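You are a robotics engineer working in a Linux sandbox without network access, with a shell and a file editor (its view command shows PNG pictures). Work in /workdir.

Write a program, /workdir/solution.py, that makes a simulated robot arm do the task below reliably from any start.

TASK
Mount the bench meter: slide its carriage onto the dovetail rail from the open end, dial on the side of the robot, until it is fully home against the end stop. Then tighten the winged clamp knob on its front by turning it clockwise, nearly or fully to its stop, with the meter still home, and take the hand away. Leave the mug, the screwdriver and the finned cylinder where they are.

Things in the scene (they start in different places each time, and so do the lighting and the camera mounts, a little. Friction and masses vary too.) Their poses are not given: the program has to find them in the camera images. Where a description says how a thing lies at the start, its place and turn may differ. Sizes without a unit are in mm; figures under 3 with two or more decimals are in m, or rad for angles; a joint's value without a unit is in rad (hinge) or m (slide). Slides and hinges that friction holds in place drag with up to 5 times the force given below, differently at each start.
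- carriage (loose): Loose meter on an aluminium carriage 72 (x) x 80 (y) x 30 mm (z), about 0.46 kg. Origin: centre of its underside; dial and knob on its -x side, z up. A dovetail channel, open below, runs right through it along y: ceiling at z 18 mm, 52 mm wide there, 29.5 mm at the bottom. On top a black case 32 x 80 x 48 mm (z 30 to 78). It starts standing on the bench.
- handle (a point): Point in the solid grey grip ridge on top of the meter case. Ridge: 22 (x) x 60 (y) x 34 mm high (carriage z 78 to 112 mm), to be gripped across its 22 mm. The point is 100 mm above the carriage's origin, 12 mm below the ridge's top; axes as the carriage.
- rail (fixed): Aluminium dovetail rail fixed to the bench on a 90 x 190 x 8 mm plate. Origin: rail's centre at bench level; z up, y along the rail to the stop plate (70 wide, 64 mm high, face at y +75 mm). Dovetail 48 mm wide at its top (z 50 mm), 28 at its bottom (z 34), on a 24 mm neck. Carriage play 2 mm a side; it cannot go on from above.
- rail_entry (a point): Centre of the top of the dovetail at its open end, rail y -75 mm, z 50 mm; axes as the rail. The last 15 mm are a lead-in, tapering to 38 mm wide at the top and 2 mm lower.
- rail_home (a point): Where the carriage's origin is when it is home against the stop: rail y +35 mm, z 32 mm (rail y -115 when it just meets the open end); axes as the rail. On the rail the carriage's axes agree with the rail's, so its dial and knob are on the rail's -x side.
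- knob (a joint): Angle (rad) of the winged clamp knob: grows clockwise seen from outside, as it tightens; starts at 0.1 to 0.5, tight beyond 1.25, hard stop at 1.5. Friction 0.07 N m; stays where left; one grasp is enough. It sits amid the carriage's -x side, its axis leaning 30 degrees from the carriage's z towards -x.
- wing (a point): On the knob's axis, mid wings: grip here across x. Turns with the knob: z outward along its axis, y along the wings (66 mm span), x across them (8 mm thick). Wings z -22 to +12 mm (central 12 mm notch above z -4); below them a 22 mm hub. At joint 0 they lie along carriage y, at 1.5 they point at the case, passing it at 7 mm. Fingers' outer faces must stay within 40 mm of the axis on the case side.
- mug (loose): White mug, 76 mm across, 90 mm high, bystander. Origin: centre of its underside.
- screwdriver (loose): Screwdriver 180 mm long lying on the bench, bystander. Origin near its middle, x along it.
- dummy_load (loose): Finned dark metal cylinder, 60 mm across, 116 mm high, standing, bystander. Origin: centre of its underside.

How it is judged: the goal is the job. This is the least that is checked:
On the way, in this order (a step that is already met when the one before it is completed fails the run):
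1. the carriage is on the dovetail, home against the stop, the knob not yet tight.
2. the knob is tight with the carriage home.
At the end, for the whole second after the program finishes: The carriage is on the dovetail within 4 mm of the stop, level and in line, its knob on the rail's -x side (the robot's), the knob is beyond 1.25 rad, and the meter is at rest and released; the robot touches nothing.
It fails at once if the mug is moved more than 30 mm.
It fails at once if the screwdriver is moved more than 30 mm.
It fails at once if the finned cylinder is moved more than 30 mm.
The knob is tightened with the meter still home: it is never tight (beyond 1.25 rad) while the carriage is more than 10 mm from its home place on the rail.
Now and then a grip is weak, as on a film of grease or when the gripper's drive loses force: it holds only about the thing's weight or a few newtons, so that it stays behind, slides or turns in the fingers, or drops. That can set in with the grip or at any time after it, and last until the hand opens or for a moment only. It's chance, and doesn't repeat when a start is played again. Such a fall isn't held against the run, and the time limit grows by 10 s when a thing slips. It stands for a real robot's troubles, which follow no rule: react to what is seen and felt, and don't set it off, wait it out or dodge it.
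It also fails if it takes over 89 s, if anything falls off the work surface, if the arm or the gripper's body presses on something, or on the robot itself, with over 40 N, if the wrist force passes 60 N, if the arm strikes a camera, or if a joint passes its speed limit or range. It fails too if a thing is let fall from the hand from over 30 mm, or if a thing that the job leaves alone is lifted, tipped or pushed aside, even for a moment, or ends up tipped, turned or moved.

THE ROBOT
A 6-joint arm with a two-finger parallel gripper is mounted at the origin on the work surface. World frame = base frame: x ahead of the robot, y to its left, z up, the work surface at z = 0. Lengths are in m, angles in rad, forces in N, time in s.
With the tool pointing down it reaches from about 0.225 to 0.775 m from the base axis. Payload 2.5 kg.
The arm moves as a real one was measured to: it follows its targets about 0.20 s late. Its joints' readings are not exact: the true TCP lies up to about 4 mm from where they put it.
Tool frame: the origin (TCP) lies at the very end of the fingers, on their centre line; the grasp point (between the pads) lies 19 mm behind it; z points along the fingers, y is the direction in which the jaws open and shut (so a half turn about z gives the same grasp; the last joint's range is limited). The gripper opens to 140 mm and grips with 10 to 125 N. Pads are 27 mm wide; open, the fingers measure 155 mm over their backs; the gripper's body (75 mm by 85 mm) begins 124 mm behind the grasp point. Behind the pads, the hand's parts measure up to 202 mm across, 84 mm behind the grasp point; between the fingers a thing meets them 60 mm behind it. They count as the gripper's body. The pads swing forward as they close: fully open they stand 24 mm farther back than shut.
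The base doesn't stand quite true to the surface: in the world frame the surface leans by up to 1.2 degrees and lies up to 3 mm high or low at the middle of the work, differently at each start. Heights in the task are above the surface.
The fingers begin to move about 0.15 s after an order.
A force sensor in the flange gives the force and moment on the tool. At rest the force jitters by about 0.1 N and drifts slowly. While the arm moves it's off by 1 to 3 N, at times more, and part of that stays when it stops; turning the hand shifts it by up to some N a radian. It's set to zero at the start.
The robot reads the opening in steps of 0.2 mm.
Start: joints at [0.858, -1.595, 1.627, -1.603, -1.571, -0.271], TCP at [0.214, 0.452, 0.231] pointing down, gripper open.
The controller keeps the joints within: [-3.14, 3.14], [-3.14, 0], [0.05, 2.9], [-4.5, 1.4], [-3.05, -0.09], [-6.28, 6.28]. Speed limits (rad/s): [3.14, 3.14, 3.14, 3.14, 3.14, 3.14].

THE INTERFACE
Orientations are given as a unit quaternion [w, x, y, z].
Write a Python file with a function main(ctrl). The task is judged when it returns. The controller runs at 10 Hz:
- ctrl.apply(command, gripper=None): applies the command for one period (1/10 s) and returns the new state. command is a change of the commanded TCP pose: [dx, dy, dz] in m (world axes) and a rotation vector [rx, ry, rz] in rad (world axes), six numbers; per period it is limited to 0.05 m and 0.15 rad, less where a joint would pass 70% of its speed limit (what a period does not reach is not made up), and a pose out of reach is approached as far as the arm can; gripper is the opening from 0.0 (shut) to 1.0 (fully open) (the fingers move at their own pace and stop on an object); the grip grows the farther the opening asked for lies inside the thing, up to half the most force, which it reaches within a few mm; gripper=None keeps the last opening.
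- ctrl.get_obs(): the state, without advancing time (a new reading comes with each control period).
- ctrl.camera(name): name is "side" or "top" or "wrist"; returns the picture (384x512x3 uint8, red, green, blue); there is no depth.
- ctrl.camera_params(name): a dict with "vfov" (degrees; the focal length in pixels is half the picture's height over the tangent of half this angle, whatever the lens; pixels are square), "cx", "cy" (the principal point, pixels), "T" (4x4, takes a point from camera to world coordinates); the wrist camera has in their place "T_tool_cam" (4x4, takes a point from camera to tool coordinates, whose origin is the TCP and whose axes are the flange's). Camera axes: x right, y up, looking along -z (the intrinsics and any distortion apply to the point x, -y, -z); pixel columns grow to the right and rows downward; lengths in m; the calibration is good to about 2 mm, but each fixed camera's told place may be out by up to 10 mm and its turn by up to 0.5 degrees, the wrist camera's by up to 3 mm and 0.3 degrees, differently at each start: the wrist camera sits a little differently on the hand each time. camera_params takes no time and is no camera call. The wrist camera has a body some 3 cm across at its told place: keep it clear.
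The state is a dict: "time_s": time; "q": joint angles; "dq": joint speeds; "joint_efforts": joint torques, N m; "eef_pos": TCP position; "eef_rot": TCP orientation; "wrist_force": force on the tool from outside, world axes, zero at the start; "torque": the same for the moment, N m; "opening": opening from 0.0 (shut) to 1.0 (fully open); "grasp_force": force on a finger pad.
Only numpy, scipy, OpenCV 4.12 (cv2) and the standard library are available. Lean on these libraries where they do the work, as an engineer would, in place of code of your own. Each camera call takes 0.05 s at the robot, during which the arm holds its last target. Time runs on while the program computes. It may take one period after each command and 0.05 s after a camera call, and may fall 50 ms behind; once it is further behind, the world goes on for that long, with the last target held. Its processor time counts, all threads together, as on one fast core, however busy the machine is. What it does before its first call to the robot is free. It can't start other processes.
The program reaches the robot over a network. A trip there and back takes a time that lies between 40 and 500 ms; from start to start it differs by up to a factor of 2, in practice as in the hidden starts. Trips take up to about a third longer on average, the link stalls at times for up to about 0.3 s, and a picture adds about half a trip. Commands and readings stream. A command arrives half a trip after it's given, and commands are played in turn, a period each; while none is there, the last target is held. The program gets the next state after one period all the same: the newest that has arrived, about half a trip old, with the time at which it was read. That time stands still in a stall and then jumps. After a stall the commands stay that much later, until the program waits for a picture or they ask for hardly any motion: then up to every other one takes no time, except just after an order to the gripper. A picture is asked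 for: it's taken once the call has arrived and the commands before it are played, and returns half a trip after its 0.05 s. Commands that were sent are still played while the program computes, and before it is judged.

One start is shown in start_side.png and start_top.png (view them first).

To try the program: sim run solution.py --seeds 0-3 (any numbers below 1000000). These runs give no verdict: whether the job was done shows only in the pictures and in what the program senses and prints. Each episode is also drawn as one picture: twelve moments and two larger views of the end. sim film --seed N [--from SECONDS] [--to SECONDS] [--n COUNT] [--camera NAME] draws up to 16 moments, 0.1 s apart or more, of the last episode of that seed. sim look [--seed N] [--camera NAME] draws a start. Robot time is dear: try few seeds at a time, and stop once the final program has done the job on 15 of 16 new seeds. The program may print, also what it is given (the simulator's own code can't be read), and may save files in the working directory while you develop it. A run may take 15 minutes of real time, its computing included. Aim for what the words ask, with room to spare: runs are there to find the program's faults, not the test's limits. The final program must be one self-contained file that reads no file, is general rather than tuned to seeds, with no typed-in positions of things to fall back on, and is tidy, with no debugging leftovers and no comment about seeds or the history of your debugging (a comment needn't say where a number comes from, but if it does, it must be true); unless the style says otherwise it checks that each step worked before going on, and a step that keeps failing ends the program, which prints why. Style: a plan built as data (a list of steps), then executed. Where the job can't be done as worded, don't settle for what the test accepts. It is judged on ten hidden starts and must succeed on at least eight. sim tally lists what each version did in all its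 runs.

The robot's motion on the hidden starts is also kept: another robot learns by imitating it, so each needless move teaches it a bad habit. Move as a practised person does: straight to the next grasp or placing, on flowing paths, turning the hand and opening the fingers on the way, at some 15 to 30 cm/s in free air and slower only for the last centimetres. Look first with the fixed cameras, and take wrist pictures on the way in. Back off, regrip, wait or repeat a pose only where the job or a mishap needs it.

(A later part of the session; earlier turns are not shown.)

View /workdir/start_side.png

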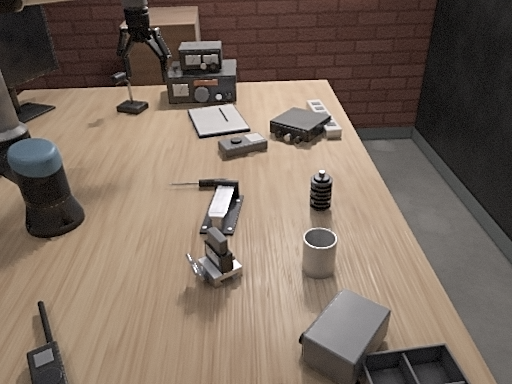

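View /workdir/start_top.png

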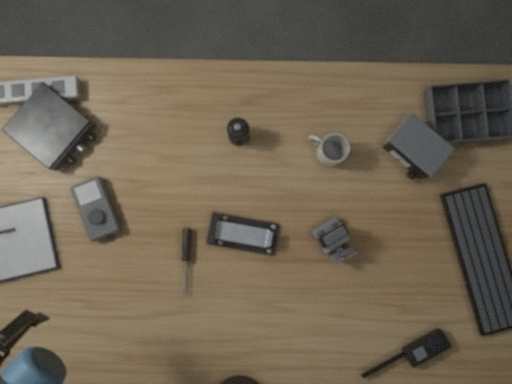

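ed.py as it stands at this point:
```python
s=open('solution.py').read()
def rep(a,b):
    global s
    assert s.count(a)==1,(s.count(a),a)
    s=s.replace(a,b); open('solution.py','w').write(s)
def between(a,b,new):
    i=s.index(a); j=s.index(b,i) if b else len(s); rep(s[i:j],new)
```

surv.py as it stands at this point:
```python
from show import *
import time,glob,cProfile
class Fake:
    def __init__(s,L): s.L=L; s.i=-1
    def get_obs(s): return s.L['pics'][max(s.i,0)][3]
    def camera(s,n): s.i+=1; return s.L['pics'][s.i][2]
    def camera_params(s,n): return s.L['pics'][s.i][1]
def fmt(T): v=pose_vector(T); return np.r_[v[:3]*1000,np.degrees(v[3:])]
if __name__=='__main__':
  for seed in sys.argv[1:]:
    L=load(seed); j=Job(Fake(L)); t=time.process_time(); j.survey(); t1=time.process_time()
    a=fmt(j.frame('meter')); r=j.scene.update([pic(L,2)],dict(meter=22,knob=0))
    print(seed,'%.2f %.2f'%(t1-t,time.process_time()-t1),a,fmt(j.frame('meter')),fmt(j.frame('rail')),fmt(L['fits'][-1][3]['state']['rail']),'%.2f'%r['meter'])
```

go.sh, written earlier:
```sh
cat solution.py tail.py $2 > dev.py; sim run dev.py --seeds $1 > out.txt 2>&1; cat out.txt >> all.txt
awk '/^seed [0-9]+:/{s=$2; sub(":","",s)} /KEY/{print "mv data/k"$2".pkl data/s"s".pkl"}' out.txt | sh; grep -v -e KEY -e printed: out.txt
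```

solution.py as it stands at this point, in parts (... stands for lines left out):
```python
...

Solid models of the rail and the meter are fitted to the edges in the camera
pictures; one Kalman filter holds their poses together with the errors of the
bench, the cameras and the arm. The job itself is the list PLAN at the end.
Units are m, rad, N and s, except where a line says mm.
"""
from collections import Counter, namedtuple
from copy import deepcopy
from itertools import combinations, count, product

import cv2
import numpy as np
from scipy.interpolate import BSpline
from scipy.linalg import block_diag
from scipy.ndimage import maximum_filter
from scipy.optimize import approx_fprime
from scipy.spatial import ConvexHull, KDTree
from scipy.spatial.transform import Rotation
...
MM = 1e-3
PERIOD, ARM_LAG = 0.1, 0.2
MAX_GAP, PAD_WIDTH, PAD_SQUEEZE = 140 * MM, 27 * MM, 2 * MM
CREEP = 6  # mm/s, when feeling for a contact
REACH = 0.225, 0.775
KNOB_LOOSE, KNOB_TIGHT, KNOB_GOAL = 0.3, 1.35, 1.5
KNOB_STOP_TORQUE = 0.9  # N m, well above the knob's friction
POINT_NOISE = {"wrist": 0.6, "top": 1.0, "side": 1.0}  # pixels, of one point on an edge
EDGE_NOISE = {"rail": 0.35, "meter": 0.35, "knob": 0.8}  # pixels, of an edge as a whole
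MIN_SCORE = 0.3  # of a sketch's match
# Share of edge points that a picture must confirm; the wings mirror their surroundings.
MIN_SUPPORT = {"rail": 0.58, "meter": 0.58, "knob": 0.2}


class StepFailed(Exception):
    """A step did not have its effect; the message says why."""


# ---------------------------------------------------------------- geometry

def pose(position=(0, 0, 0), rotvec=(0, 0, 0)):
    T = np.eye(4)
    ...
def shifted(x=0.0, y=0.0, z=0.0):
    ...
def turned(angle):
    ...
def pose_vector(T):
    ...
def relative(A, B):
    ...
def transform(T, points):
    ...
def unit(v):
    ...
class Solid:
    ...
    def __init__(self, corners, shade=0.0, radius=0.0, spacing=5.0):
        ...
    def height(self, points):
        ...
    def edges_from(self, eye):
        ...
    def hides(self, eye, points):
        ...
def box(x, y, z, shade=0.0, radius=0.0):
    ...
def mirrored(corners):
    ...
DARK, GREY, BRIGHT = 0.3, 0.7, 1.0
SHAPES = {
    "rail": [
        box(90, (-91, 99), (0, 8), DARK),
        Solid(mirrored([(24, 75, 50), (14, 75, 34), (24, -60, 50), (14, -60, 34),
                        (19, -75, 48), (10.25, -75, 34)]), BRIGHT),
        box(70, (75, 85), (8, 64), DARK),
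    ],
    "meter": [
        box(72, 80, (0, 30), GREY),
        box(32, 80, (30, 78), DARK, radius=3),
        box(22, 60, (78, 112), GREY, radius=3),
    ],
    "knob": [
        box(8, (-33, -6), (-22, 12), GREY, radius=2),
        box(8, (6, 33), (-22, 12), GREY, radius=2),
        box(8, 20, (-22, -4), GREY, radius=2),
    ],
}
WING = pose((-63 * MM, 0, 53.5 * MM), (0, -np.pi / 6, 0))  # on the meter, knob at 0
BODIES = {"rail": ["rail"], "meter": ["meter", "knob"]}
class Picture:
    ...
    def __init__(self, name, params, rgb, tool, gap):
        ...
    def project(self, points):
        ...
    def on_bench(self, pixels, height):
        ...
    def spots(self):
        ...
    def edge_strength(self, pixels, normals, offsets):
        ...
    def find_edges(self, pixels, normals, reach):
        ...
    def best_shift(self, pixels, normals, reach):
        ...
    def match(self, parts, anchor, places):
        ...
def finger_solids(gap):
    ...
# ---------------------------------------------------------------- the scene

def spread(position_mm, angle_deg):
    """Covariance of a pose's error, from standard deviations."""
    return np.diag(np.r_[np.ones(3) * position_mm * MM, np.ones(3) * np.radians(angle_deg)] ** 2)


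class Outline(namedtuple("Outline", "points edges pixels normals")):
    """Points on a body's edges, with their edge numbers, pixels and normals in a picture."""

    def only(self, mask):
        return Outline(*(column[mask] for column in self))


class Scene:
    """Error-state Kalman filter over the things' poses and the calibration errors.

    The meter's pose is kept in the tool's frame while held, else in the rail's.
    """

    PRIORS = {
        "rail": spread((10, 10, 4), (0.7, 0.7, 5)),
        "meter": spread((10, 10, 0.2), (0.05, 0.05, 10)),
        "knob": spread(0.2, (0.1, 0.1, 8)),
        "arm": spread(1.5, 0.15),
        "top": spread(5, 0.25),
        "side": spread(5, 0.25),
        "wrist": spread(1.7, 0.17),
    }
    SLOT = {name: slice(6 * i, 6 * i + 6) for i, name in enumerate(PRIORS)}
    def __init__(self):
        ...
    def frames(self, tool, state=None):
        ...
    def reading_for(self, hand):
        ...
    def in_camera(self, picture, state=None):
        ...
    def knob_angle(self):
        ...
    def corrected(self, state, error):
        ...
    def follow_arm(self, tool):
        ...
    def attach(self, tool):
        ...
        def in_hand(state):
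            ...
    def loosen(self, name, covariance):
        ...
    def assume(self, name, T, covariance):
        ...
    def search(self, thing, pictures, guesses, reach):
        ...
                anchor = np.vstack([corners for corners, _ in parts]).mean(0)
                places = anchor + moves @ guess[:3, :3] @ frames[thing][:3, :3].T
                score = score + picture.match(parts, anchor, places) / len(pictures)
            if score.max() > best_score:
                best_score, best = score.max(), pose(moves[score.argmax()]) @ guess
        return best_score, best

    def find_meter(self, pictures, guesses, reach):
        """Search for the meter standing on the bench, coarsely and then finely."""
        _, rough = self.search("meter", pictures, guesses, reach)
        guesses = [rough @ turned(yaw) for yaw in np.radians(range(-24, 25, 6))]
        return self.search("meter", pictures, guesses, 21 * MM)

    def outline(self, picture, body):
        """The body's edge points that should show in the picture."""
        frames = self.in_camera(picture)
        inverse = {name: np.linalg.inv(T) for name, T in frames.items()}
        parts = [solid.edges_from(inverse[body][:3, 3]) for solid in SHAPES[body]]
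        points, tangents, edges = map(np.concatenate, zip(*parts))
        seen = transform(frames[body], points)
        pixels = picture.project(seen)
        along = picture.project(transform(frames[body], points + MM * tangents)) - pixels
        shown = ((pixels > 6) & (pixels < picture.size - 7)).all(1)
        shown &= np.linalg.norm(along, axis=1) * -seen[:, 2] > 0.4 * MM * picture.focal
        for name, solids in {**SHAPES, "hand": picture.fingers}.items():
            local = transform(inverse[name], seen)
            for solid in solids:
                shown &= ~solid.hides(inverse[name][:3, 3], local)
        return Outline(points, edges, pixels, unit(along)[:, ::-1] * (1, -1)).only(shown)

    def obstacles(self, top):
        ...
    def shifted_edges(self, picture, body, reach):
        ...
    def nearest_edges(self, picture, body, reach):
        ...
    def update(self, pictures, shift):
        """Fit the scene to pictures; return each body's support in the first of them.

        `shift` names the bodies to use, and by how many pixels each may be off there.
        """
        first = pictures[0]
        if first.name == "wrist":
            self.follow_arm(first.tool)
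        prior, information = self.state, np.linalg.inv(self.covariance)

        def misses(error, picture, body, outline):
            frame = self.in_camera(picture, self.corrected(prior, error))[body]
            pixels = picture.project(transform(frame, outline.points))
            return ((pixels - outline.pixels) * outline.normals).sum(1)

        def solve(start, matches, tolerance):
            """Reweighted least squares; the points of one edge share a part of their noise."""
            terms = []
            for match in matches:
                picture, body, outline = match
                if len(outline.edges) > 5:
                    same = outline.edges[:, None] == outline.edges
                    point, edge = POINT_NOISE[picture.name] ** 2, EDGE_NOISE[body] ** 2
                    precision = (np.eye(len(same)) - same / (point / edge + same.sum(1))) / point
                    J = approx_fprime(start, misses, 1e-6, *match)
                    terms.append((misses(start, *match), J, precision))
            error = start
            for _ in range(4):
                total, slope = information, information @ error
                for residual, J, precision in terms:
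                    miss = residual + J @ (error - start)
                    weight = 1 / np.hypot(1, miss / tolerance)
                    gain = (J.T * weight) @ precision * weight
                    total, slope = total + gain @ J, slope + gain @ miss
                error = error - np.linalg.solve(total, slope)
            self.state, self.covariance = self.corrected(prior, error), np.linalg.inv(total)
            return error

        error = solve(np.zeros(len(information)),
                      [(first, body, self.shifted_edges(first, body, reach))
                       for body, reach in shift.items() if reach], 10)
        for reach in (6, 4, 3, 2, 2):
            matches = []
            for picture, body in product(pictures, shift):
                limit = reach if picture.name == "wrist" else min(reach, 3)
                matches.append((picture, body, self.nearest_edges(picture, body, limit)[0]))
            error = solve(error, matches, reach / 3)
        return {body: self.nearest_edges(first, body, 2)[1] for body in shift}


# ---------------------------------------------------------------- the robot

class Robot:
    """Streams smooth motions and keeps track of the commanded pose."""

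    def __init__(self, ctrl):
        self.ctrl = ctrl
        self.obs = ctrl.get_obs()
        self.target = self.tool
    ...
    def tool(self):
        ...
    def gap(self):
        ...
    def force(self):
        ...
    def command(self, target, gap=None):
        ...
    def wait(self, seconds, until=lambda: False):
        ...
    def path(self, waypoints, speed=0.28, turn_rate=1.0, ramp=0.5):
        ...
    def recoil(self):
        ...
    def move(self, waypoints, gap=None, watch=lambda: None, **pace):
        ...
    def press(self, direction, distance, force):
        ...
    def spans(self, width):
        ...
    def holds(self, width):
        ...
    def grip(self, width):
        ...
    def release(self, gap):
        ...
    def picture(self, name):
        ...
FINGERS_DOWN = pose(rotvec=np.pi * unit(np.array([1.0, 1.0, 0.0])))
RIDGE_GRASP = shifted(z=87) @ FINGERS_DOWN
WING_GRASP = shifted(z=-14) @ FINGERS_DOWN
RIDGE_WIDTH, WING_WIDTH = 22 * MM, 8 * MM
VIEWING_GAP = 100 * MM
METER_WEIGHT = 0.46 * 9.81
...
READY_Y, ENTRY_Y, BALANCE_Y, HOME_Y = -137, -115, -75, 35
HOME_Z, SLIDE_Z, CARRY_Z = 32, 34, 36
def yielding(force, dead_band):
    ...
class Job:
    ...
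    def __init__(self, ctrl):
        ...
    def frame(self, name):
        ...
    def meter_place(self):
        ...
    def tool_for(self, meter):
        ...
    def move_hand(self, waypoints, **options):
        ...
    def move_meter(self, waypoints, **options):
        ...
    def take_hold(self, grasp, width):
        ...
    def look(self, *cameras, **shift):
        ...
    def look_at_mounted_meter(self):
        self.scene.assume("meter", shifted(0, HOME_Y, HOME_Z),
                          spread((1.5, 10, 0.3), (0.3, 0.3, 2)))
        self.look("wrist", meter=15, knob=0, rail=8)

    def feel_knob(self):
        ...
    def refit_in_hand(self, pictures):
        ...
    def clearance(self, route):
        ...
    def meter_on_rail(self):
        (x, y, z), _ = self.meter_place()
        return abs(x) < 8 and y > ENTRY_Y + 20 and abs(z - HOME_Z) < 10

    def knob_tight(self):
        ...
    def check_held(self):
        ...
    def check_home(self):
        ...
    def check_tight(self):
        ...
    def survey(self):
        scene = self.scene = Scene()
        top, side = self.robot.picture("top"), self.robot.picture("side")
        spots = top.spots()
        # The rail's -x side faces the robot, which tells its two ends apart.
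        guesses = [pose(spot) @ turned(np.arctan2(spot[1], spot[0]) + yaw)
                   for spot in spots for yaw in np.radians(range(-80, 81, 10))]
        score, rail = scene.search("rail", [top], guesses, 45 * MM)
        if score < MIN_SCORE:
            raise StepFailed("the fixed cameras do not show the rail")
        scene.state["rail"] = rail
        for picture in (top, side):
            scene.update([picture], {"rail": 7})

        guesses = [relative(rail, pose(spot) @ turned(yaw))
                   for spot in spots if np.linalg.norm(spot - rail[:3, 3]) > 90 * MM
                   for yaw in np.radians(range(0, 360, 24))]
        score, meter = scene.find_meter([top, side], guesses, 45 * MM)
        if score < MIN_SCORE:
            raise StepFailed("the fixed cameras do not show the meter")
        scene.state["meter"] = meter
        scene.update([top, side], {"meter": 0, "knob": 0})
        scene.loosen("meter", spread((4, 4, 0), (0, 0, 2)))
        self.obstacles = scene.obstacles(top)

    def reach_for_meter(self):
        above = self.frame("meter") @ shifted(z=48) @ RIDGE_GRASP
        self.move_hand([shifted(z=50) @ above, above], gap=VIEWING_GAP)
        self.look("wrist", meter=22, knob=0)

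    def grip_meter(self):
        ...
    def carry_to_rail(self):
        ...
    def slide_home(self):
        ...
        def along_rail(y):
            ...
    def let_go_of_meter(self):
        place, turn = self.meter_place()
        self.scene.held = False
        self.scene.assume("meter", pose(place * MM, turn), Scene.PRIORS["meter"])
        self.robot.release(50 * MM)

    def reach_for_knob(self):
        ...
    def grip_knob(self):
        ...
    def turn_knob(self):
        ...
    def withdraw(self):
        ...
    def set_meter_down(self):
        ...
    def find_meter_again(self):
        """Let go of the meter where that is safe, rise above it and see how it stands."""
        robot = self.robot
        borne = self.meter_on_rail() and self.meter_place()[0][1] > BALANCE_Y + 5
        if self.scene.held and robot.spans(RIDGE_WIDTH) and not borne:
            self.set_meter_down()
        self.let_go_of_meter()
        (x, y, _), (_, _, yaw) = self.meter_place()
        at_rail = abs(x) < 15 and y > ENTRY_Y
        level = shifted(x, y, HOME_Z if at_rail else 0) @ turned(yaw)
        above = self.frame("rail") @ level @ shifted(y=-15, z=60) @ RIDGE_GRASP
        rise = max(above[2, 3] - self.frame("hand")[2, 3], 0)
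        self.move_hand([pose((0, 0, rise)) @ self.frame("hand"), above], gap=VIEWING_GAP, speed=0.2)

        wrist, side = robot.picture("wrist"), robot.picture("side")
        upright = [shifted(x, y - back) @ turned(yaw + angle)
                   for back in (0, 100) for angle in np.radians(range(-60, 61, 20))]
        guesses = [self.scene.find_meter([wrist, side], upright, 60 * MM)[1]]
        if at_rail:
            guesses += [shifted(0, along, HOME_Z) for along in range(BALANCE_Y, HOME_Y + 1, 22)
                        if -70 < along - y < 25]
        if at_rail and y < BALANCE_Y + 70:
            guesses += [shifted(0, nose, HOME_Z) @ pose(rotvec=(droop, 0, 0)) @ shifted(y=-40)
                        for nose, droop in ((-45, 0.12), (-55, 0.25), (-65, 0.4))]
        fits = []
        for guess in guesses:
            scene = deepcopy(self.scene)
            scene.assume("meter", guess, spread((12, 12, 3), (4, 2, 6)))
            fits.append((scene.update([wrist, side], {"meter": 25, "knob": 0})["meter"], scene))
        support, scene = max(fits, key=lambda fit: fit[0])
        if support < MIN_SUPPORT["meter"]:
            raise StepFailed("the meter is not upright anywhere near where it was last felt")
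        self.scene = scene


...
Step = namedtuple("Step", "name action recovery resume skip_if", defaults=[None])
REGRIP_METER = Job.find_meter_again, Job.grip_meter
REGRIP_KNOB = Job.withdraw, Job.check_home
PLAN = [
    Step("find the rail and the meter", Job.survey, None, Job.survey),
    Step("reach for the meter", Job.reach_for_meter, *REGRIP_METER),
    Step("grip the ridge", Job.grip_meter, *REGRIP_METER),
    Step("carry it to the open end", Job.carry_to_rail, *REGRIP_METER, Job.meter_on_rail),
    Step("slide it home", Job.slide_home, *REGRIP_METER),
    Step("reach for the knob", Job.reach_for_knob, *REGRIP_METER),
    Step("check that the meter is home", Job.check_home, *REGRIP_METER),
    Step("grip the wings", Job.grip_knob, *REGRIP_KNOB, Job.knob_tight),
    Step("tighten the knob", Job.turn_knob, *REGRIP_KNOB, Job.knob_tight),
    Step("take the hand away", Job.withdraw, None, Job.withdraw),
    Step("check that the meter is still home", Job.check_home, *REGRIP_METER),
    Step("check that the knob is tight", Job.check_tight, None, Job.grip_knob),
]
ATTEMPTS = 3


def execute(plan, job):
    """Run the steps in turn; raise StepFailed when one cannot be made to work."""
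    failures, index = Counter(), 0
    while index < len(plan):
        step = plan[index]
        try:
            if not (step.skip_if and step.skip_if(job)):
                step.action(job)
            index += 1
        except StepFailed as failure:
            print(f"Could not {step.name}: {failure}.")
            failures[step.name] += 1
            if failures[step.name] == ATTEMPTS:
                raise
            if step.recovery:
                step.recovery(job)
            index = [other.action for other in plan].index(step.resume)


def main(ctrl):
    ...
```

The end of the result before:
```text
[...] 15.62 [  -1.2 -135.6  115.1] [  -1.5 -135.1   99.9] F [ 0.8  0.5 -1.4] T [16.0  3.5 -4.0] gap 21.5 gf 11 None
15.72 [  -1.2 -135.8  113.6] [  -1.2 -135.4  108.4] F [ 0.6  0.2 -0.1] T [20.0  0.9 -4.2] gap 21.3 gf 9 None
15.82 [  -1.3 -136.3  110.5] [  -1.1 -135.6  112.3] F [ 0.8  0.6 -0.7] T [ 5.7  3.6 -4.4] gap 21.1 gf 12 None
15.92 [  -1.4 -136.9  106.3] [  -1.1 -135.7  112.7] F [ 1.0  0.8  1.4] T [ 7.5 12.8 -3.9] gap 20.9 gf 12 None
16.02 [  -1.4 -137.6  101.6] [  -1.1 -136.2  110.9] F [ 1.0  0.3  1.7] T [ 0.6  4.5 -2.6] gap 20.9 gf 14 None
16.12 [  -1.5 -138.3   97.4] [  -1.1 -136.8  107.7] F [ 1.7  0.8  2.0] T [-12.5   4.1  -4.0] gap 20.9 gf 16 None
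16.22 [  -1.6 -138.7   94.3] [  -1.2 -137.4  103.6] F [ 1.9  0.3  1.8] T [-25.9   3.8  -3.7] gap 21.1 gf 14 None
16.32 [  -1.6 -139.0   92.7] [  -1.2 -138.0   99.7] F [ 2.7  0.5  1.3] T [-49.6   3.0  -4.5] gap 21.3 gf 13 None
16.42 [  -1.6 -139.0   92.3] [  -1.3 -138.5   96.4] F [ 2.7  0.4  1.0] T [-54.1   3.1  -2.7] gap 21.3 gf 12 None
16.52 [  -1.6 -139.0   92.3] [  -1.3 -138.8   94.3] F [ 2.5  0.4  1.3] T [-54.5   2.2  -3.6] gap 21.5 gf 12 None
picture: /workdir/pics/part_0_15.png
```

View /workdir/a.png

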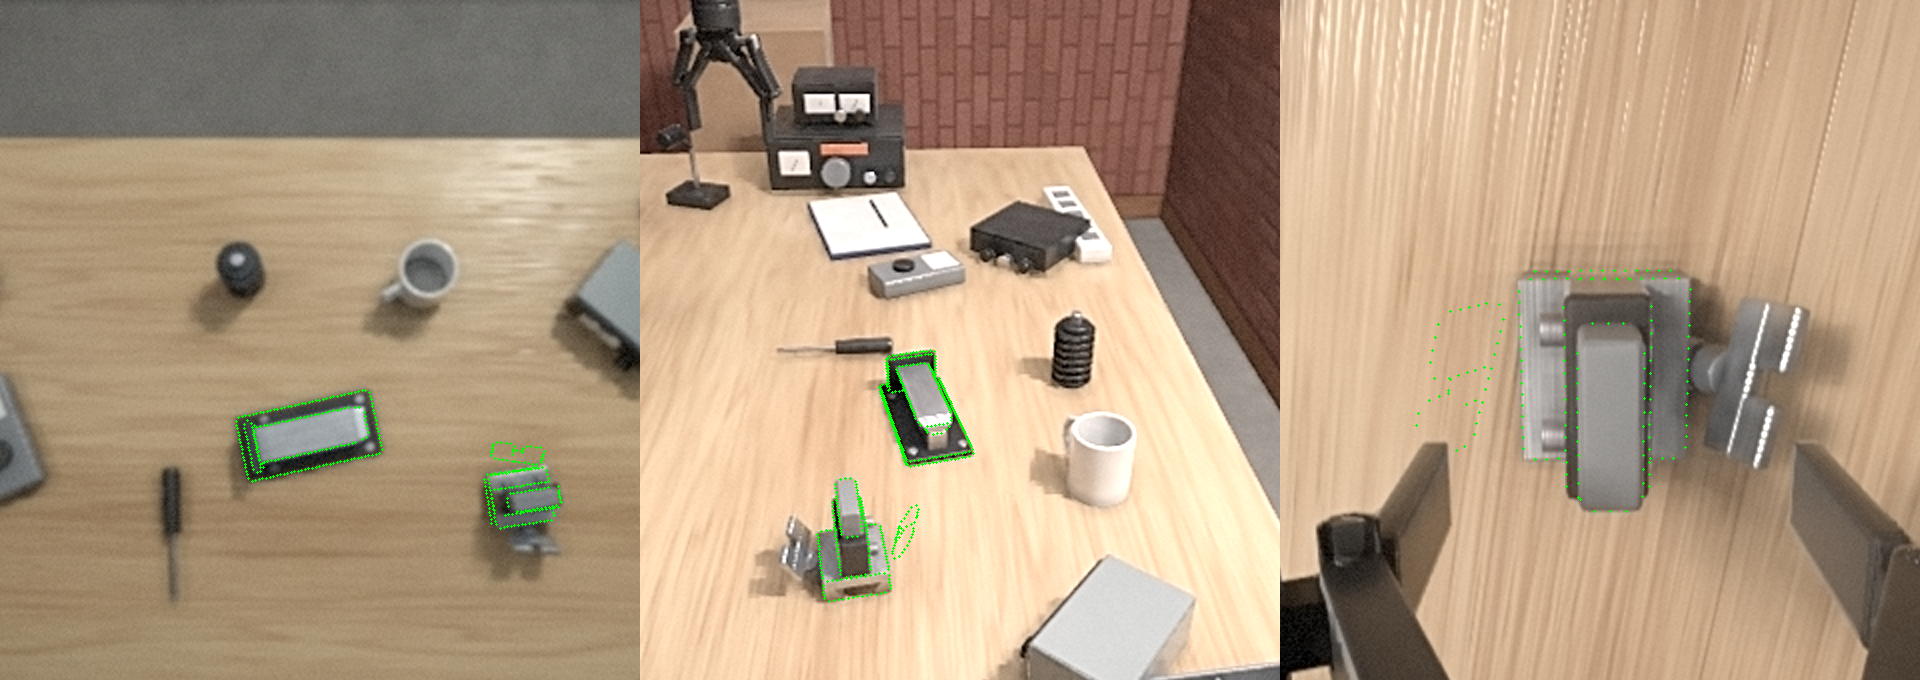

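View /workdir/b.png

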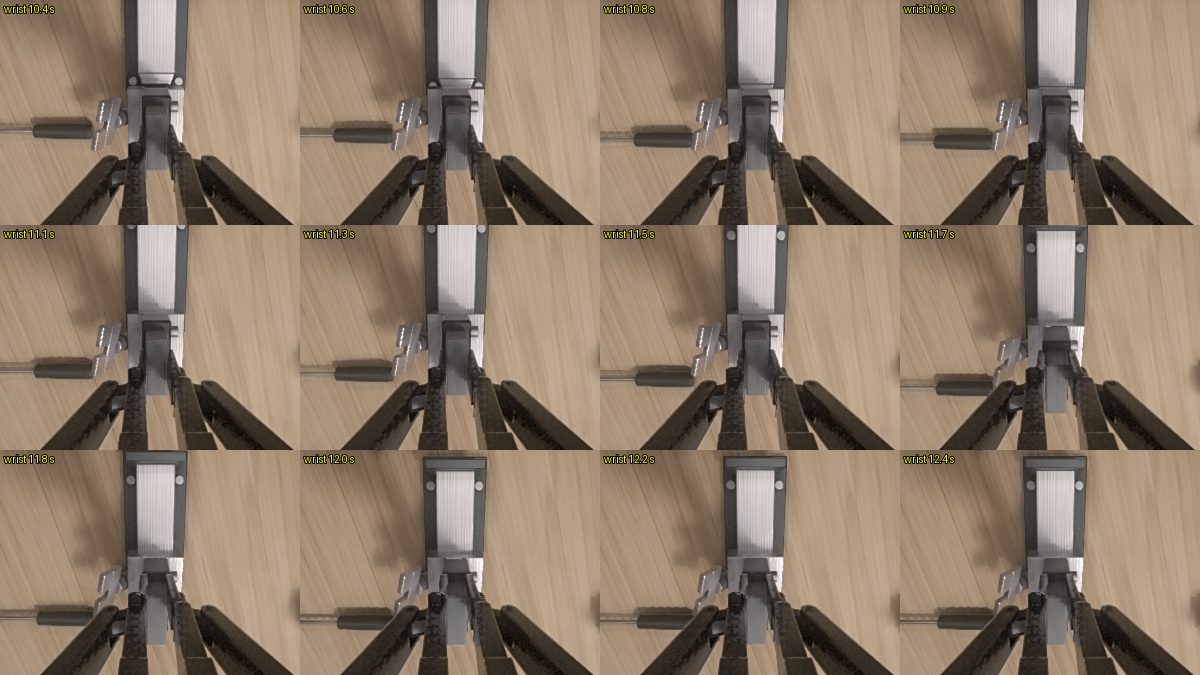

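```bash
cd /workdir; python3 - <<'E'
from ed import *
rep("""        return {body: self.nearest_edges(first, body, 2)[1] for body in shift}
""",'''        return {body: self.nearest_edges(first, body, 2)[1] for body in shift}

    def best_fit(self, pictures, guesses, shift):
        """Fit each (pose, covariance) of the meter; return the best's support and scene."""
        fits = []
        for guess in guesses:
            scene = deepcopy(self)
            scene.assume("meter", *guess)
            fits.append((scene.update(pictures, {"meter": shift, "knob": 0}), scene))
        support, scene = max(fits, key=lambda fit: 2 * fit[0]["meter"] + fit[0]["knob"])
        return support["meter"], scene
''')
between('''        scene.state["meter"] = meter
        scene.update([top''',"    def reach_for_meter",'''        # Only the knob tells the meter's front from its back.
        guesses = [(meter @ turned(yaw), STANDING) for yaw in (0, np.pi)]
        _, self.scene = scene.best_fit([side, top], guesses, 0)
        self.scene.loosen("meter", spread((4, 4, 0), (0, 0, 2)))
        self.obstacles = self.scene.obstacles(top)

''')
rep('''        "meter": spread((10, 10, 0.2), (0.05, 0.05, 10)),''','''        "meter": STANDING,''')
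rep('class Outline(','''# How far the meter may be from a guessed pose: on the bench, on the rail, or askew.
STANDING = spread((10, 10, 0.2), (0.05, 0.05, 10))
RIDING = spread((1.5, 10, 0.3), (0.3, 0.3, 2))
ASKEW = spread((8, 12, 3), (4, 2, 5))


class Outline(''')
rep("""        self.scene.assume("meter", shifted(0, HOME_Y, HOME_Z),
                          spread((1.5, 10, 0.3), (0.3, 0.3, 2)))""","""        self.scene.assume("meter", shifted(0, HOME_Y, HOME_Z), RIDING)""")
rep('pose(place * MM, turn), Scene.PRIORS["meter"])','pose(place * MM, turn), ASKEW)')
rep("""        borne = self.meter_on_rail() and self.meter_place()[0][1] > BALANCE_Y + 5
        if self.scene.held and robot.spans(RIDGE_WIDTH) and not borne:
            self.set_meter_down()
""","""        if self.scene.held and robot.spans(RIDGE_WIDTH) and not self.meter_on_rail():
            with suppress(StepFailed):  # a meter that meets resistance already rests on something
                self.set_meter_down()
""")
rep("from copy import","from contextlib import suppress\nfrom copy import")
rep("y > ENTRY_Y + 20 and","y > ENTRY_Y + 23 and")
between("        guesses = [self.scene.find_meter(","        if support < MIN_SUPPORT[\"meter\"]",'''        _, standing = self.scene.find_meter([wrist, side], upright, 60 * MM)
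        guesses = [(standing, STANDING), (standing @ turned(np.pi), STANDING)]
        if np.linalg.norm(standing[:3, 3]) < 150 * MM:  # perhaps with a foot on the rail's plate
            guesses.append((standing @ pose((0, 0, 4 * MM), (0.1, 0, 0)), ASKEW))
        if at_rail:
            guesses += [(shifted(0, along, HOME_Z), RIDING)
                        for along in range(HOME_Y, BALANCE_Y, -15) if -70 < along - y < 40]
        if at_rail and y < BALANCE_Y + 70:  # perhaps drooping from the open end
            guesses += [(pose((0, nose * MM, HOME_Z * MM), (droop, 0, 0)) @ shifted(y=-40), ASKEW)
                        for nose, droop in ((-40, 0.1), (-48, 0.2), (-56, 0.3), (-64, 0.4))]
        support, scene = self.scene.best_fit([wrist, side], guesses, 20)
''')
between("def execute","def main",'''def recover(job, recovery):
    for attempt in count(1):
        try:
            return recovery(job)
        except StepFailed as failure:
            print(f"Could not recover: {failure}.")
            if attempt == ATTEMPTS:
                raise


def execute(plan, job):
    """Run the steps in turn; raise StepFailed when one cannot be made to work."""
    failures, index = Counter(), 0
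    while index < len(plan):
        step = plan[index]
        try:
            if not (step.skip_if and step.skip_if(job)):
                step.action(job)
            index += 1
        except StepFailed as failure:
            print(f"Could not {step.name}: {failure}.")
            failures[step.name] += 1
            if failures[step.name] == ATTEMPTS:
                raise
            if step.recovery:
                recover(job, step.recovery)
            index = [other.action for other in plan].index(step.resume)


''')
rep("ATTEMPTS = 3","ATTEMPTS = 4")
E
cat > marg.py <<'E'
from surv import *
_s=Scene.search
def se(s,t,p,g,r):
    if len(g)>20:
        n=17 if t=='rail' else 15
        print(t,' '.join('%.2f'%x for x in sorted([_s(s,t,p,g[i:i+n],r)[0] for i in range(0,len(g),n)])[::-1][:3]),end=' | ')
    return _s(s,t,p,g,r)
Scene.search=se
_u=Scene.update
def up(s,p,sh):
    r=_u(s,p,sh); print(' '.join('%.2f'%v for v in r.values()),end=' | '); return r
Scene.update=up
ims=[]
for seed in sys.argv[1:]:
    L=load(seed); j=Job(Fake(L)); print(seed,end=' '); j.survey(); print(fmt(j.frame('meter'))[[0,1,5]], '%.0f'%(1e3*j.obstacles.query(j.frame('meter')[:2,3])[0]))
    p=pic(L,0); im=L['pics'][0][2][...,::-1].copy(); uv=p.project(transform(np.linalg.inv(p.mount),np.c_[j.obstacles.data,np.full(j.obstacles.n,.06)])).round().astype(int); im[uv[:,1],uv[:,0],2]=255; ims.append(im[40:330,100:420])
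ims+=[ims[0]*0]*(-len(ims)%6)
cv2.imwrite('a.png',np.vstack([np.hstack(ims[i:i+6]) for i in range(0,len(ims),6)]))
E
OMP_NUM_THREADS=1 python3 marg.py 1 $(seq 3 18)
```

View /workdir/a.png

```text
1 rail 1.00 0.98 0.54 | 0.90 | 0.95 | meter 0.59 0.37 0.35 | 0.87 0.92 | 0.88 0.20 | [ 528.6 -300.0  -20.2] 125
3 rail 0.93 0.92 0.56 | 0.88 | 0.96 | meter 0.64 0.52 0.43 | 0.96 0.70 | 0.95 0.29 | [ 494.8 -187.7  -25.2] 211
4 rail 0.98 0.96 0.54 | 0.92 | 0.92 | meter 0.48 0.41 0.36 | 0.90 0.82 | 0.91 0.15 | [ 548.2 -134.7   -9.7] 162
5 rail 0.87 0.82 0.56 | 0.94 | 0.97 | meter 0.60 0.41 0.38 | 0.86 0.97 | 0.87 0.38 | [ 495.1 -269.7  -32.4] 215
6 rail 0.88 0.49 0.41 | 0.89 | 0.92 | meter 0.53 0.41 0.39 | 0.95 0.82 | 0.94 0.03 | [ 599.0 -315.5   -3.2] 97
7 rail 0.93 0.88 0.52 | 0.93 | 0.95 | meter 0.56 0.44 0.39 | 0.95 0.90 | 0.93 0.21 | [508.2 -97.9  29.0] 181
8 rail 0.95 0.89 0.47 | 0.97 | 0.96 | meter 0.51 0.34 0.34 | 0.89 0.81 | 0.89 0.10 | [ 551.2 -282.7   -5.3] 151
9 rail 0.94 0.92 0.54 | 0.87 | 0.98 | meter 0.48 0.43 0.35 | 0.85 0.55 | 0.84 0.14 | [ 613.2 -172.8   36.2] 80
10 rail 0.93 0.88 0.53 | 0.93 | 0.92 | meter 0.49 0.39 0.35 | 0.84 0.74 | 0.84 0.03 | [ 497.5 -321.7   12.5] 172
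11 rail 0.99 0.97 0.51 | 0.94 | 0.93 | meter 0.44 0.34 0.33 | 0.81 0.92 | 0.83 0.36 | [ 596.4 -268.6  -34.6] 103
12 rail 0.90 0.85 0.47 | 0.98 | 0.93 | meter 0.62 0.43 0.39 | 0.80 0.91 | 0.78 0.00 | [ 557.6 -164.7  -10.4] 143
13 rail 0.72 0.69 0.53 | 0.93 | 0.97 | meter 0.53 0.44 0.25 | 0.94 0.65 | 0.93 0.40 | [ 409.2 -260.1  -33.5] 287
14 rail 0.97 0.97 0.49 | 0.88 | 0.98 | meter 0.51 0.40 0.39 | 0.97 0.40 | 0.94 0.84 | [ 440.6 -312.3    9.4] 225
15 rail 0.84 0.49 0.39 | 0.94 | 0.95 | meter 0.58 0.36 0.35 | 0.96 0.98 | 0.96 0.25 | [ 614.7 -305.6   -3.9] 106
16 rail 0.93 0.92 0.48 | 0.97 | 0.96 | meter 0.66 0.49 0.41 | 0.85 0.83 | 0.85 0.03 | [ 521.9 -228.8   18.0] 199
17 rail 0.85 0.82 0.53 | 0.89 | 0.95 | meter 0.55 0.39 0.34 | 0.87 0.95 | 0.87 0.08 | [ 479.6 -322.4   -7.5] 171
18 rail 1.01 0.95 0.49 | 0.88 | 0.95 | meter 0.55 0.37 0.31 | 0.90 0.89 | 0.89 0.33 | [ 499.0 -258.4   -1.4] 166
```

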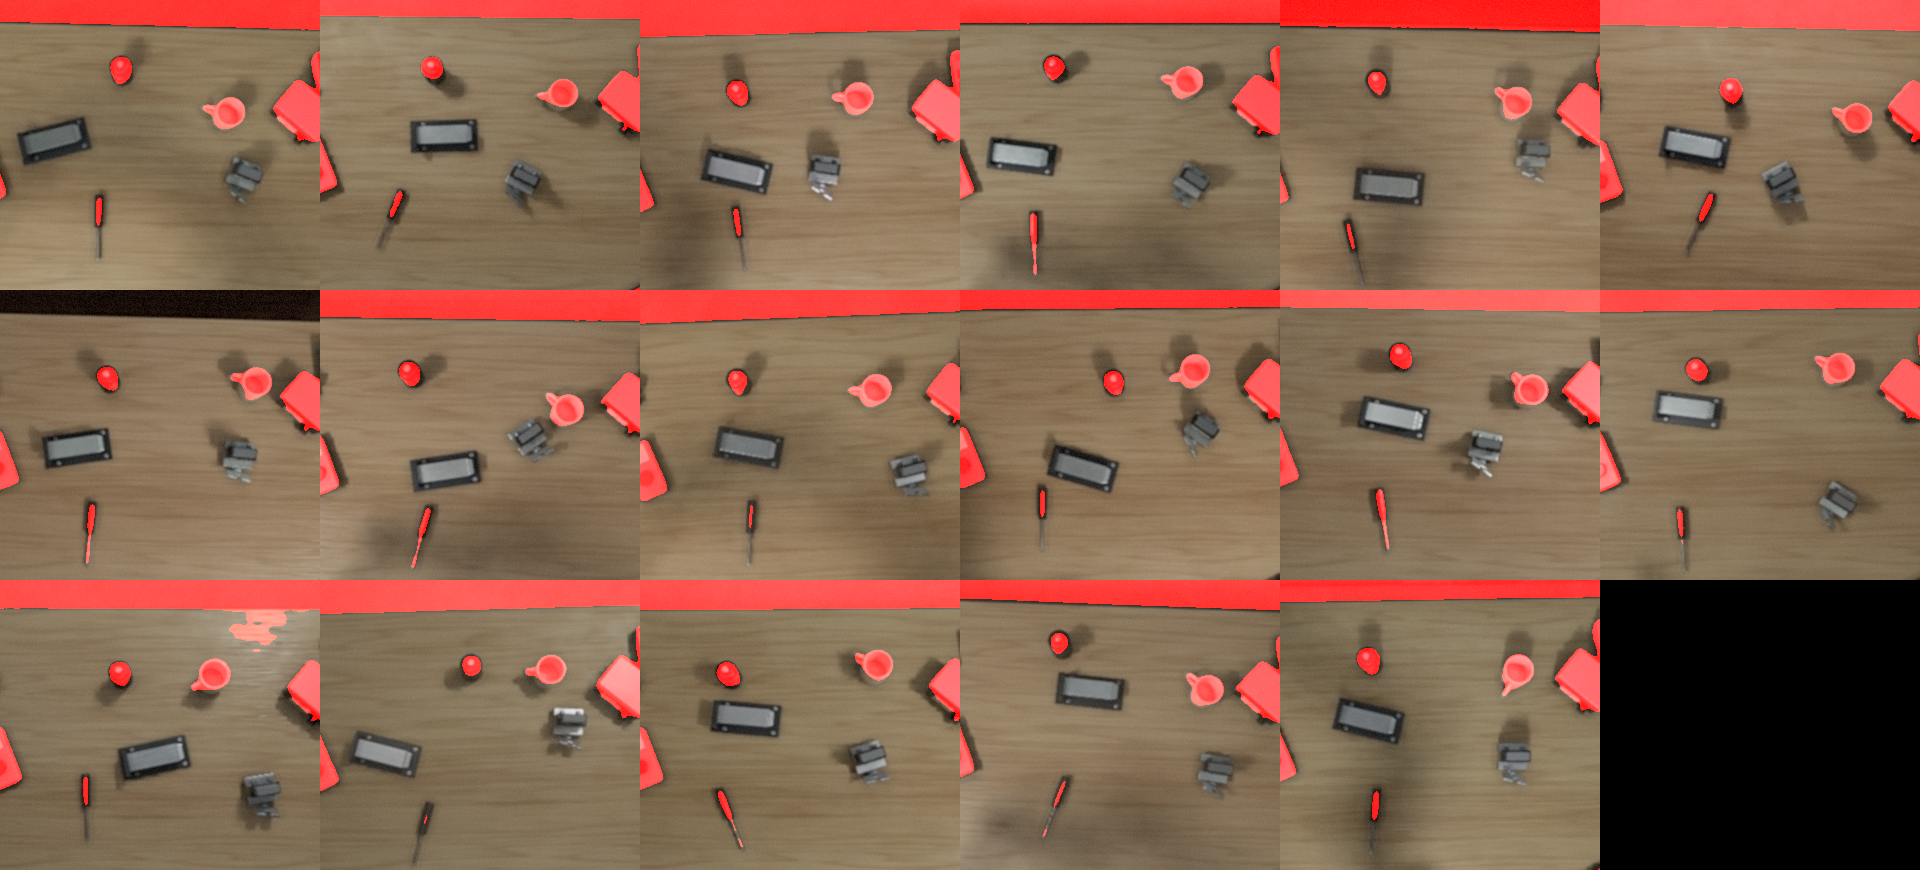

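```bash
cd /workdir; python3 - <<'E'
from ed import *
between("    def find_meter(self","    def outline(self",'''    def sharpen(self, pictures, rough):
        """Search finely about a rough pose of the meter on the bench."""
        guesses = [rough @ turned(yaw) for yaw in np.radians(range(-24, 25, 6))]
        return self.search("meter", pictures, guesses, 21 * MM)[1]

''')
between("        guesses = [relative(rail, pose(spot)","        self.scene.loosen(\"meter\", spread((4",'''        candidates = []
        for spot in spots:
            if np.linalg.norm(spot - rail[:3, 3]) > 90 * MM:
                guesses = [relative(rail, pose(spot) @ turned(yaw))
                           for yaw in np.radians(range(0, 360, 24))]
                candidates.append(scene.search("meter", [top, side], guesses, 45 * MM))
        best = 0
        for _, rough in sorted(candidates, key=lambda candidate: -candidate[0])[:4]:
            meter = scene.sharpen([top, side], rough)
            # Only the knob tells the meter's front from its back.
            guesses = [(meter @ turned(yaw), STANDING) for yaw in (0, np.pi)]
            support, fitted = scene.best_fit([side, top], guesses, 0)
            if support > best:
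                best, self.scene = support, fitted
            if best > SURE_SUPPORT:
                break
        if best < MIN_SUPPORT["meter"]:
            raise StepFailed("the fixed cameras do not show the meter")
''')
rep('''        _, standing = self.scene.find_meter([wrist, side], upright, 60 * MM)
''','''        _, rough = self.scene.search("meter", [wrist, side], upright, 60 * MM)
        standing = self.scene.sharpen([wrist, side], rough)
''')
rep('"knob": 0.2}\n','"knob": 0.2}\nSURE_SUPPORT = 0.78\n')
E
sed 's/^Scene.search=se/import solution; solution.SURE_SUPPORT=2/' marg.py > marg2.py; OMP_NUM_THREADS=1 python3 marg2.py 1 $(seq 3 18) | cut -c1-170
echo y:-220:3 y:-100:3 y:-50:3 y:-112:3 > faults.txt; sh go.sh 13-16 inj.py | grep -v -e drawn -e search | sed -E 's/rail \[[^]]*\]//' | cut -c1-150
```

```text
1 0.90 | 0.95 | 0.87 0.92 | 0.88 0.20 | 0.31 0.00 | 0.27 0.02 | 0.41 0.26 | 0.35 0.46 | 0.00 0.00 | 0.00 0.00 | [ 528.6 -300.0  -20.2] 125
3 0.88 | 0.96 | 0.96 0.70 | 0.95 0.29 | 0.42 0.28 | 0.35 0.49 | 0.34 0.32 | 0.38 0.41 | 0.45 0.16 | 0.41 0.28 | [ 494.8 -187.7  -25.2] 211
4 0.92 | 0.92 | 0.90 0.82 | 0.91 0.15 | 0.58 0.11 | 0.59 0.25 | 0.36 0.52 | 0.42 0.52 | 0.00 0.00 | 0.00 0.00 | [ 548.2 -134.7   -9.7] 162
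5 0.94 | 0.97 | 0.86 0.97 | 0.87 0.38 | 0.00 0.00 | 0.00 0.00 | 0.51 0.08 | 0.50 0.54 | 0.64 0.53 | 0.64 0.00 | [ 495.1 -269.7  -32.4] 215
6 0.89 | 0.92 | 0.95 0.82 | 0.94 0.03 | 0.44 0.16 | 0.39 0.45 | 0.35 0.00 | 0.36 0.24 | 0.00 0.00 | 0.00 0.00 | [ 599.0 -315.5   -3.2] 97
7 0.93 | 0.95 | 0.95 0.90 | 0.93 0.21 | 0.45 0.02 | 0.43 0.06 | 0.38 0.53 | 0.42 0.50 | 0.53 0.04 | 0.50 0.14 | [508.2 -97.9  29.0] 181
8 0.97 | 0.96 | 0.89 0.81 | 0.89 0.10 | 0.52 0.32 | 0.49 0.11 | 0.45 0.00 | 0.47 0.00 | 0.53 0.26 | 0.51 0.04 | [ 551.2 -282.7   -5.3] 151
9 0.87 | 0.98 | 0.85 0.55 | 0.84 0.14 | 0.40 0.02 | 0.43 0.00 | 0.00 0.00 | 0.00 0.00 | 0.35 0.40 | 0.32 0.34 | [ 613.2 -172.8   36.2] 80
10 0.93 | 0.92 | 0.84 0.74 | 0.84 0.03 | 0.42 0.00 | 0.42 0.00 | 0.44 0.11 | 0.39 0.00 | 0.29 0.36 | 0.32 0.24 | [ 497.5 -321.7   12.5] 172
11 0.94 | 0.93 | 0.81 0.92 | 0.83 0.36 | 0.22 0.12 | 0.17 0.72 | 0.57 0.37 | 0.58 0.00 | 0.00 0.00 | 0.00 0.00 | [ 596.4 -268.6  -34.6] 103
12 0.98 | 0.93 | 0.80 0.91 | 0.78 0.00 | 0.40 0.00 | 0.40 0.15 | 0.00 0.00 | 0.00 0.00 | 0.45 0.37 | 0.39 0.44 | [ 557.6 -164.7  -10.4] 143
13 0.93 | 0.97 | 0.94 0.65 | 0.93 0.40 | 0.40 0.36 | 0.38 0.07 | 0.40 0.00 | 0.37 0.25 | 0.00 0.00 | 0.00 0.00 | [ 409.2 -260.1  -33.5] 287
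14 0.88 | 0.98 | 0.97 0.40 | 0.94 0.84 | 0.57 0.12 | 0.54 0.25 | 0.48 0.25 | 0.46 0.46 | 0.49 0.74 | 0.55 0.46 | [ 440.6 -312.3    9.4] 225
15 0.94 | 0.95 | 0.96 0.98 | 0.96 0.25 | 0.37 0.24 | 0.45 0.16 | 0.00 0.00 | 0.00 0.00 | 0.45 0.57 | 0.47 0.48 | [ 614.7 -305.6   -3.9] 106
16 0.97 | 0.96 | 0.85 0.83 | 0.85 0.03 | 0.54 0.00 | 0.51 0.36 | 0.46 0.48 | 0.43 0.42 | 0.48 0.19 | 0.45 0.00 | [ 521.9 -228.8   18.0] 199
17 0.89 | 0.95 | 0.87 0.95 | 0.87 0.08 | 0.46 0.02 | 0.41 0.14 | 0.28 0.30 | 0.28 0.20 | 0.00 0.00 | 0.00 0.00 | [ 479.6 -322.4   -7.5] 171
18 0.88 | 0.95 | 0.90 0.89 | 0.89 0.33 | 0.42 0.63 | 0.47 0.52 | 0.00 0.00 | 0.00 0.00 | 0.29 0.12 | 0.30 0.23 | [ 499.0 -258.4   -1.4] 166
seed 13: ran (29.11 s, 5.29 s of it while the program computed)
  peaks (forces smoothed over 0.04 s; joint_speed as a share of its limit): {'wrist_N': 15.0, 'joint_speed': 0.35}
    FAULT y:-50:3
      0.2 side meter=0.94 knob=0.65  m [-198.33 -446.33    0.     -0.      0.    -25.26] k 0.49 
      0.2 side meter=0.93 knob=0.40  m [-198.29 -446.43   -0.      0.      0.    154.94] k 0.18 
      5.0 wrist meter=0.91 knob=0.69  m [-198.17 -449.84    0.01    0.01   -0.    -24.69] k 0.46 
      8.9 wrist meter=0.81 knob=0.92 rail=0.85  m [   1.56 -136.64   36.03    0.07    0.22   -0.19] k 0.46 ('inhand', array([-0.1 ,  0.17, -0.25,  0.1
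      8.9 wrist meter=0.81 knob=0.92  m [   1.51 -136.56   36.14    0.11    0.31   -0.16] k 0.46 ('inhand', array([-0.1 ,  0.24, -0.13,  0.15,  0.32, 
    Could not slide it home: the grip on the meter is lost.
     13.4 wrist meter=0.39 knob=0.03  m [-6.52 56.24 -0.04 -0.   -0.    1.85] k 0.46 
     13.4 wrist meter=0.32 knob=0.08  m [  -7.92   57.47   -0.02   -0.01    0.   -174.4 ] k 0.46 
     13.4 wrist meter=0.35 knob=0.00  m [-9.36 56.01  0.86  4.65 -0.14  2.32] k 0.46 
     13.4 wrist meter=0.58 knob=0.18  m [ 0.27  2.29 31.95  0.06  0.08 -0.12] k 0.46 
     13.4 wrist meter=0.81 knob=0.16  m [  0.21 -11.    31.95  -0.14   0.11  -0.25] k 0.46 
     13.4 wrist meter=0.90 knob=0.88  m [  0.12 -16.59  32.11   0.14   0.14  -0.2 ] k 0.46 
     13.4 wrist meter=0.90 knob=0.88  m [  0.13 -16.67  32.11   0.13   0.13  -0.21] k 0.46 
     13.4 wrist meter=0.83 knob=0.28  m [  0.2  -21.62  32.11  -0.     0.09  -0.36] k 0.46 
     13.4 wrist meter=0.69 knob=0.22  m [  0.4  -35.03  31.91   0.01   0.08  -0.32] k 0.46 
     13.4 wrist meter=0.55 knob=0.27  m [  0.21 -44.4   32.06   0.02   0.12  -0.12] k 0.46 
     13.4 wrist meter=0.32 knob=0.09  m [  1.27 -61.94  28.15   5.22   0.19   2.15] k 0.46 
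     13.4 wrist meter=0.31 knob=0.06  m [  0.69 -64.07  26.58  16.97   0.14   0.79] k 0.46 
     13.4 wrist meter=0.25 knob=0.03  m [  0.36 -72.83  25.51  20.23   1.21   1.85] k 0.46 
     13.4 wrist meter=0.21 knob=0.00  m [  0.47 -80.82  17.3   25.77   0.5    0.59] k 0.46 
     22.0 wrist meter=0.94 knob=0.69 rail=0.96  m [ 0.33 34.71 32.14  0.11  0.12  0.11] k 0.46 
     27.6 wrist meter=0.93 knob=0.56 rail=0.94  m [ 0.81 34.03 32.14 -0.01  0.26 -0.95] k 1.50 
    Done: the meter is 1.0 mm from the stop, the knob at 1.50 rad.
seed 14: ran (25.96 s, 2.79 s of it while the program computed)
  peaks (forces smoothed over 0.04 s; joint_speed as a share of its limit): {'wrist_N': 11.54, 'joint_speed': 0.33}
    FAULT y:-220:3
      0.2 side meter=0.97 knob=0.40  m [-143.91 -259.58    0.     -0.      0.    176.41] k 0.34 
      0.2 side meter=0.94 knob=0.84  m [-143.89 -260.01    0.     -0.     -0.     -3.33] k 0.25 
      5.2 wrist meter=0.89 knob=0.73  m [-142.65 -263.52    0.01    0.     -0.     -3.01] k 0.29 
    Could not carry it to the open end: the grip on the meter is lost.
      8.0 wrist meter=0.40 knob=0.38  m [   1.04 -162.85   42.09   -2.79   -0.13   -0.46] k 0.29 ('inhand', array([  0.16, -16.51,   5.54,  -2.75,  -0
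      9.5 wrist meter=0.80 knob=0.68  m [  -3.94 -168.18    0.03   -0.      0.     -2.44] k 0.29 
      9.5 wrist meter=0.81 knob=0.30  m [  -3.84 -168.19    0.03    0.      0.    177.58] k 0.28 
     12.4 wrist meter=0.83 knob=0.79 rail=0.97  m [  -1.16 -140.36   36.26   -0.17    0.02   -0.13] k 0.29 ('inhand', array([-0.09, -0.21,  0.01, -0.3
     12.4 wrist meter=0.86 knob=0.82  m [  -1.16 -141.87   37.     -1.4    -0.01   -0.18] k 0.29 ('inhand', array([-0.09, -1.73,  0.72, -1.62, -0.07, 
     18.9 wrist meter=0.83 knob=0.85 rail=0.67  m [-0.4  34.61 31.93 -0.   -0.    0.28] k 0.29 
     24.5 wrist meter=0.81 knob=0.48 rail=0.82  m [ 0.34 33.69 32.02 -0.04  0.08 -1.47] k 1.49 
    Done: the meter is 1.3 mm from the stop, the knob at 1.49 rad.
seed 15: ran (42.96 s, 5.35 s of it while the program computed)
  peaks (forces smoothed over 0.04 s; joint_speed as a share of its limit): {'wrist_N': 45.38, 'joint_speed': 0.35}
    FAULT y:-112:3
      0.2 side meter=0.96 knob=0.98  m [ 211.33 -472.81   -0.01    0.     -0.     11.63] k 0.28 
      0.2 side meter=0.96 knob=0.25  m [ 211.3  -472.81   -0.01    0.01   -0.   -168.54] k 0.17 
      5.3 wrist meter=0.77 knob=0.73  m [ 211.65 -474.46   -0.01    0.     -0.     11.67] k 0.28 
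      9.3 wrist meter=0.83 knob=0.80 rail=0.96  m [  -1.15 -139.92   35.73   -0.1    -0.01   -0.08] k 0.28 ('inhand', array([-0.61,  0.83, -0.37,  0.0
      9.3 wrist meter=0.83 knob=0.74  m [  -1.12 -140.03   35.85   -0.23   -0.03   -0.08] k 0.28 ('inhand', array([-0.61,  0.7 , -0.27, -0.07, -0.07, 
    Could not slide it home: the grip on the meter is lost.
     12.9 wrist meter=0.62 knob=0.43  m [  -0.4  -145.59   27.7     3.56    0.08    0.  ] k 0.28 ('inhand', array([-0.61, -7.8 , -6.31,  3.6 , -0.05, 
     15.7 wrist meter=0.83 knob=0.66  m [  -0.83 -139.78    0.1     0.     -0.     -0.59] k 0.28 
     15.7 wrist meter=0.81 knob=0.05  m [  -0.82 -139.84    0.08   -0.     -0.01  179.43] k 0.28 
     15.7 wrist meter=0.83 knob=0.57  m [  -0.56 -138.68    2.28    0.76    0.01   -0.5 ] k 0.28 
     18.8 wrist meter=0.74 knob=0.71 rail=0.92  m [  -1.44 -135.03   34.92   -0.1    -0.     -0.16] k 0.28 ('inhand', array([-0.67,  0.96, -0.26, -0.0
     18.8 wrist meter=0.73 knob=0.71  m [  -1.4  -135.01   34.99   -0.13   -0.02   -0.16] k 0.28 ('inhand', array([-0.67,  1.03, -0.07, -0.11, -0.02, 
     25.2 wrist meter=0.83 knob=0.89 rail=0.65  m [ 0.05 33.84 32.01 -0.12  0.04 -0.19] k 0.28 
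     30.7 wrist meter=0.87 knob=0.44 rail=0.85  m [ 0.35 32.17 32.03  0.06  0.16 -2.65] k 1.49 
    Could not check that the meter is still home: the meter is 2.8 mm from the stop.
     33.7 wrist meter=0.53 knob=0.19  m [ 0.84 18.75  0.    0.   -0.01 -1.89] k 1.49 
     33.7 wrist meter=0.54 knob=0.07  m [  0.55  18.29  -0.01  -0.02  -0.01 178.13] k 1.49 
     33.7 wrist meter=0.69 knob=0.29  m [ 2.43 31.73  6.98  6.42 -1.16 -1.25] k 1.48 
     33.7 wrist meter=0.88 knob=0.74  m [-0.29 31.8  32.05  0.06  0.02 -2.57] k 1.48 
     33.7 wrist meter=0.88 knob=0.67  m [-0.24 31.52 32.07  0.06  0.03 -2.56] k 1.48 
     33.7 wrist meter=0.69 knob=0.02  m [-0.99  9.87 32.09 -0.05  0.11 -2.24] k 1.49 
     33.7 wrist meter=0.72 knob=0.02  m [-0.91  9.47 32.09 -0.    0.05 -2.02] k 1.49 
     33.7 wrist meter=0.54 knob=0.03  m [-0.69 -8.58 32.1  -0.07  0.01 -1.11] k 1.49 
     40.2 wrist meter=0.88 knob=0.58 rail=0.69  m [-0.32 34.21 32.    0.01  0.1   0.13] k 1.48 
     41.3 wrist meter=0.89 knob=0.68 rail=0.85  m [-0.21 34.31 32.01 -0.05  0.1   0.16] k 1.47 
    Done: the meter is 0.7 mm from the stop, the knob at 1.47 rad.
seed 16: ran (27.24 s, 3.81 s of it while the program computed)
  peaks (forces smoothed over 0.04 s; joint_speed as a share of its limit): {'wrist_N': 8.99, 'joint_speed': 0.4}
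    FAULT y:-100:3
      0.2 side meter=0.85 knob=0.83  m [ -78.23 -339.11   -0.01   -0.      0.     23.15] k 0.15 
      0.2 side meter=0.85 knob=0.03  m [ -78.27 -339.06   -0.01   -0.     -0.   -156.99] k 0.30 
      5.3 wrist meter=0.86 knob=0.77  m [ -75.78 -337.99   -0.     -0.      0.     23.18] k 0.15 
      8.6 wrist meter=0.77 knob=0.55 rail=1.00  m [  -1.48 -140.43   36.17   -0.03   -0.09   -0.11] k 0.14 ('inhand', array([-0.33,  0.18, -0.37, -0.0
      8.6 wrist meter=0.77 knob=0.55  m [  -1.41 -140.33   36.35   -0.     -0.11   -0.13] k 0.14 ('inhand', array([-0.32,  0.24, -0.34,  0.02, -0.09, 
    Could not slide it home: the grip on the meter is lost.
     12.4 wrist meter=0.56 knob=0.37  m [ -0.63 -89.07   0.02   0.     0.     1.16] k 0.14 
     12.4 wrist meter=0.58 knob=0.05  m [  -0.24  -88.81    0.02   -0.      0.01 -179.67] k 0.14 
     12.4 wrist meter=0.71 knob=0.41  m [  1.44 -89.07   5.16   4.98   0.     0.53] k 0.14 
     12.4 wrist meter=0.59 knob=0.32  m [  0.1  -72.67  32.01  -0.12  -0.07  -0.03] k 0.14 
     12.4 wrist meter=0.77 knob=0.32  m [  0.14 -85.52  31.89   0.02  -0.11   0.24] k 0.14 
     12.4 wrist meter=0.91 knob=0.69  m [  0.17 -80.17  30.36   8.2   -0.16   0.57] k 0.13 
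     12.4 wrist meter=0.91 knob=0.67  m [  0.18 -80.14  30.05   8.27  -0.15   0.58] k 0.13 
     12.4 wrist meter=0.61 knob=0.23  m [ -0.11 -86.58  19.47  18.74   0.15   0.54] k 0.14 
     12.4 wrist meter=0.62 knob=0.18  m [ -0.47 -83.85  18.85  26.09   1.64   1.11] k 0.14 
     20.2 wrist meter=0.90 knob=0.69 rail=0.94  m [-0.36 34.82 32.11 -0.08  0.09 -0.31] k 0.13 
     25.7 wrist meter=0.95 knob=0.88 rail=0.85  m [ 1.37 33.99 32.04  0.06  0.2  -0.73] k 1.49 
    Done: the meter is 1.0 mm from the stop, the knob at 1.49 rad.
4 run
```

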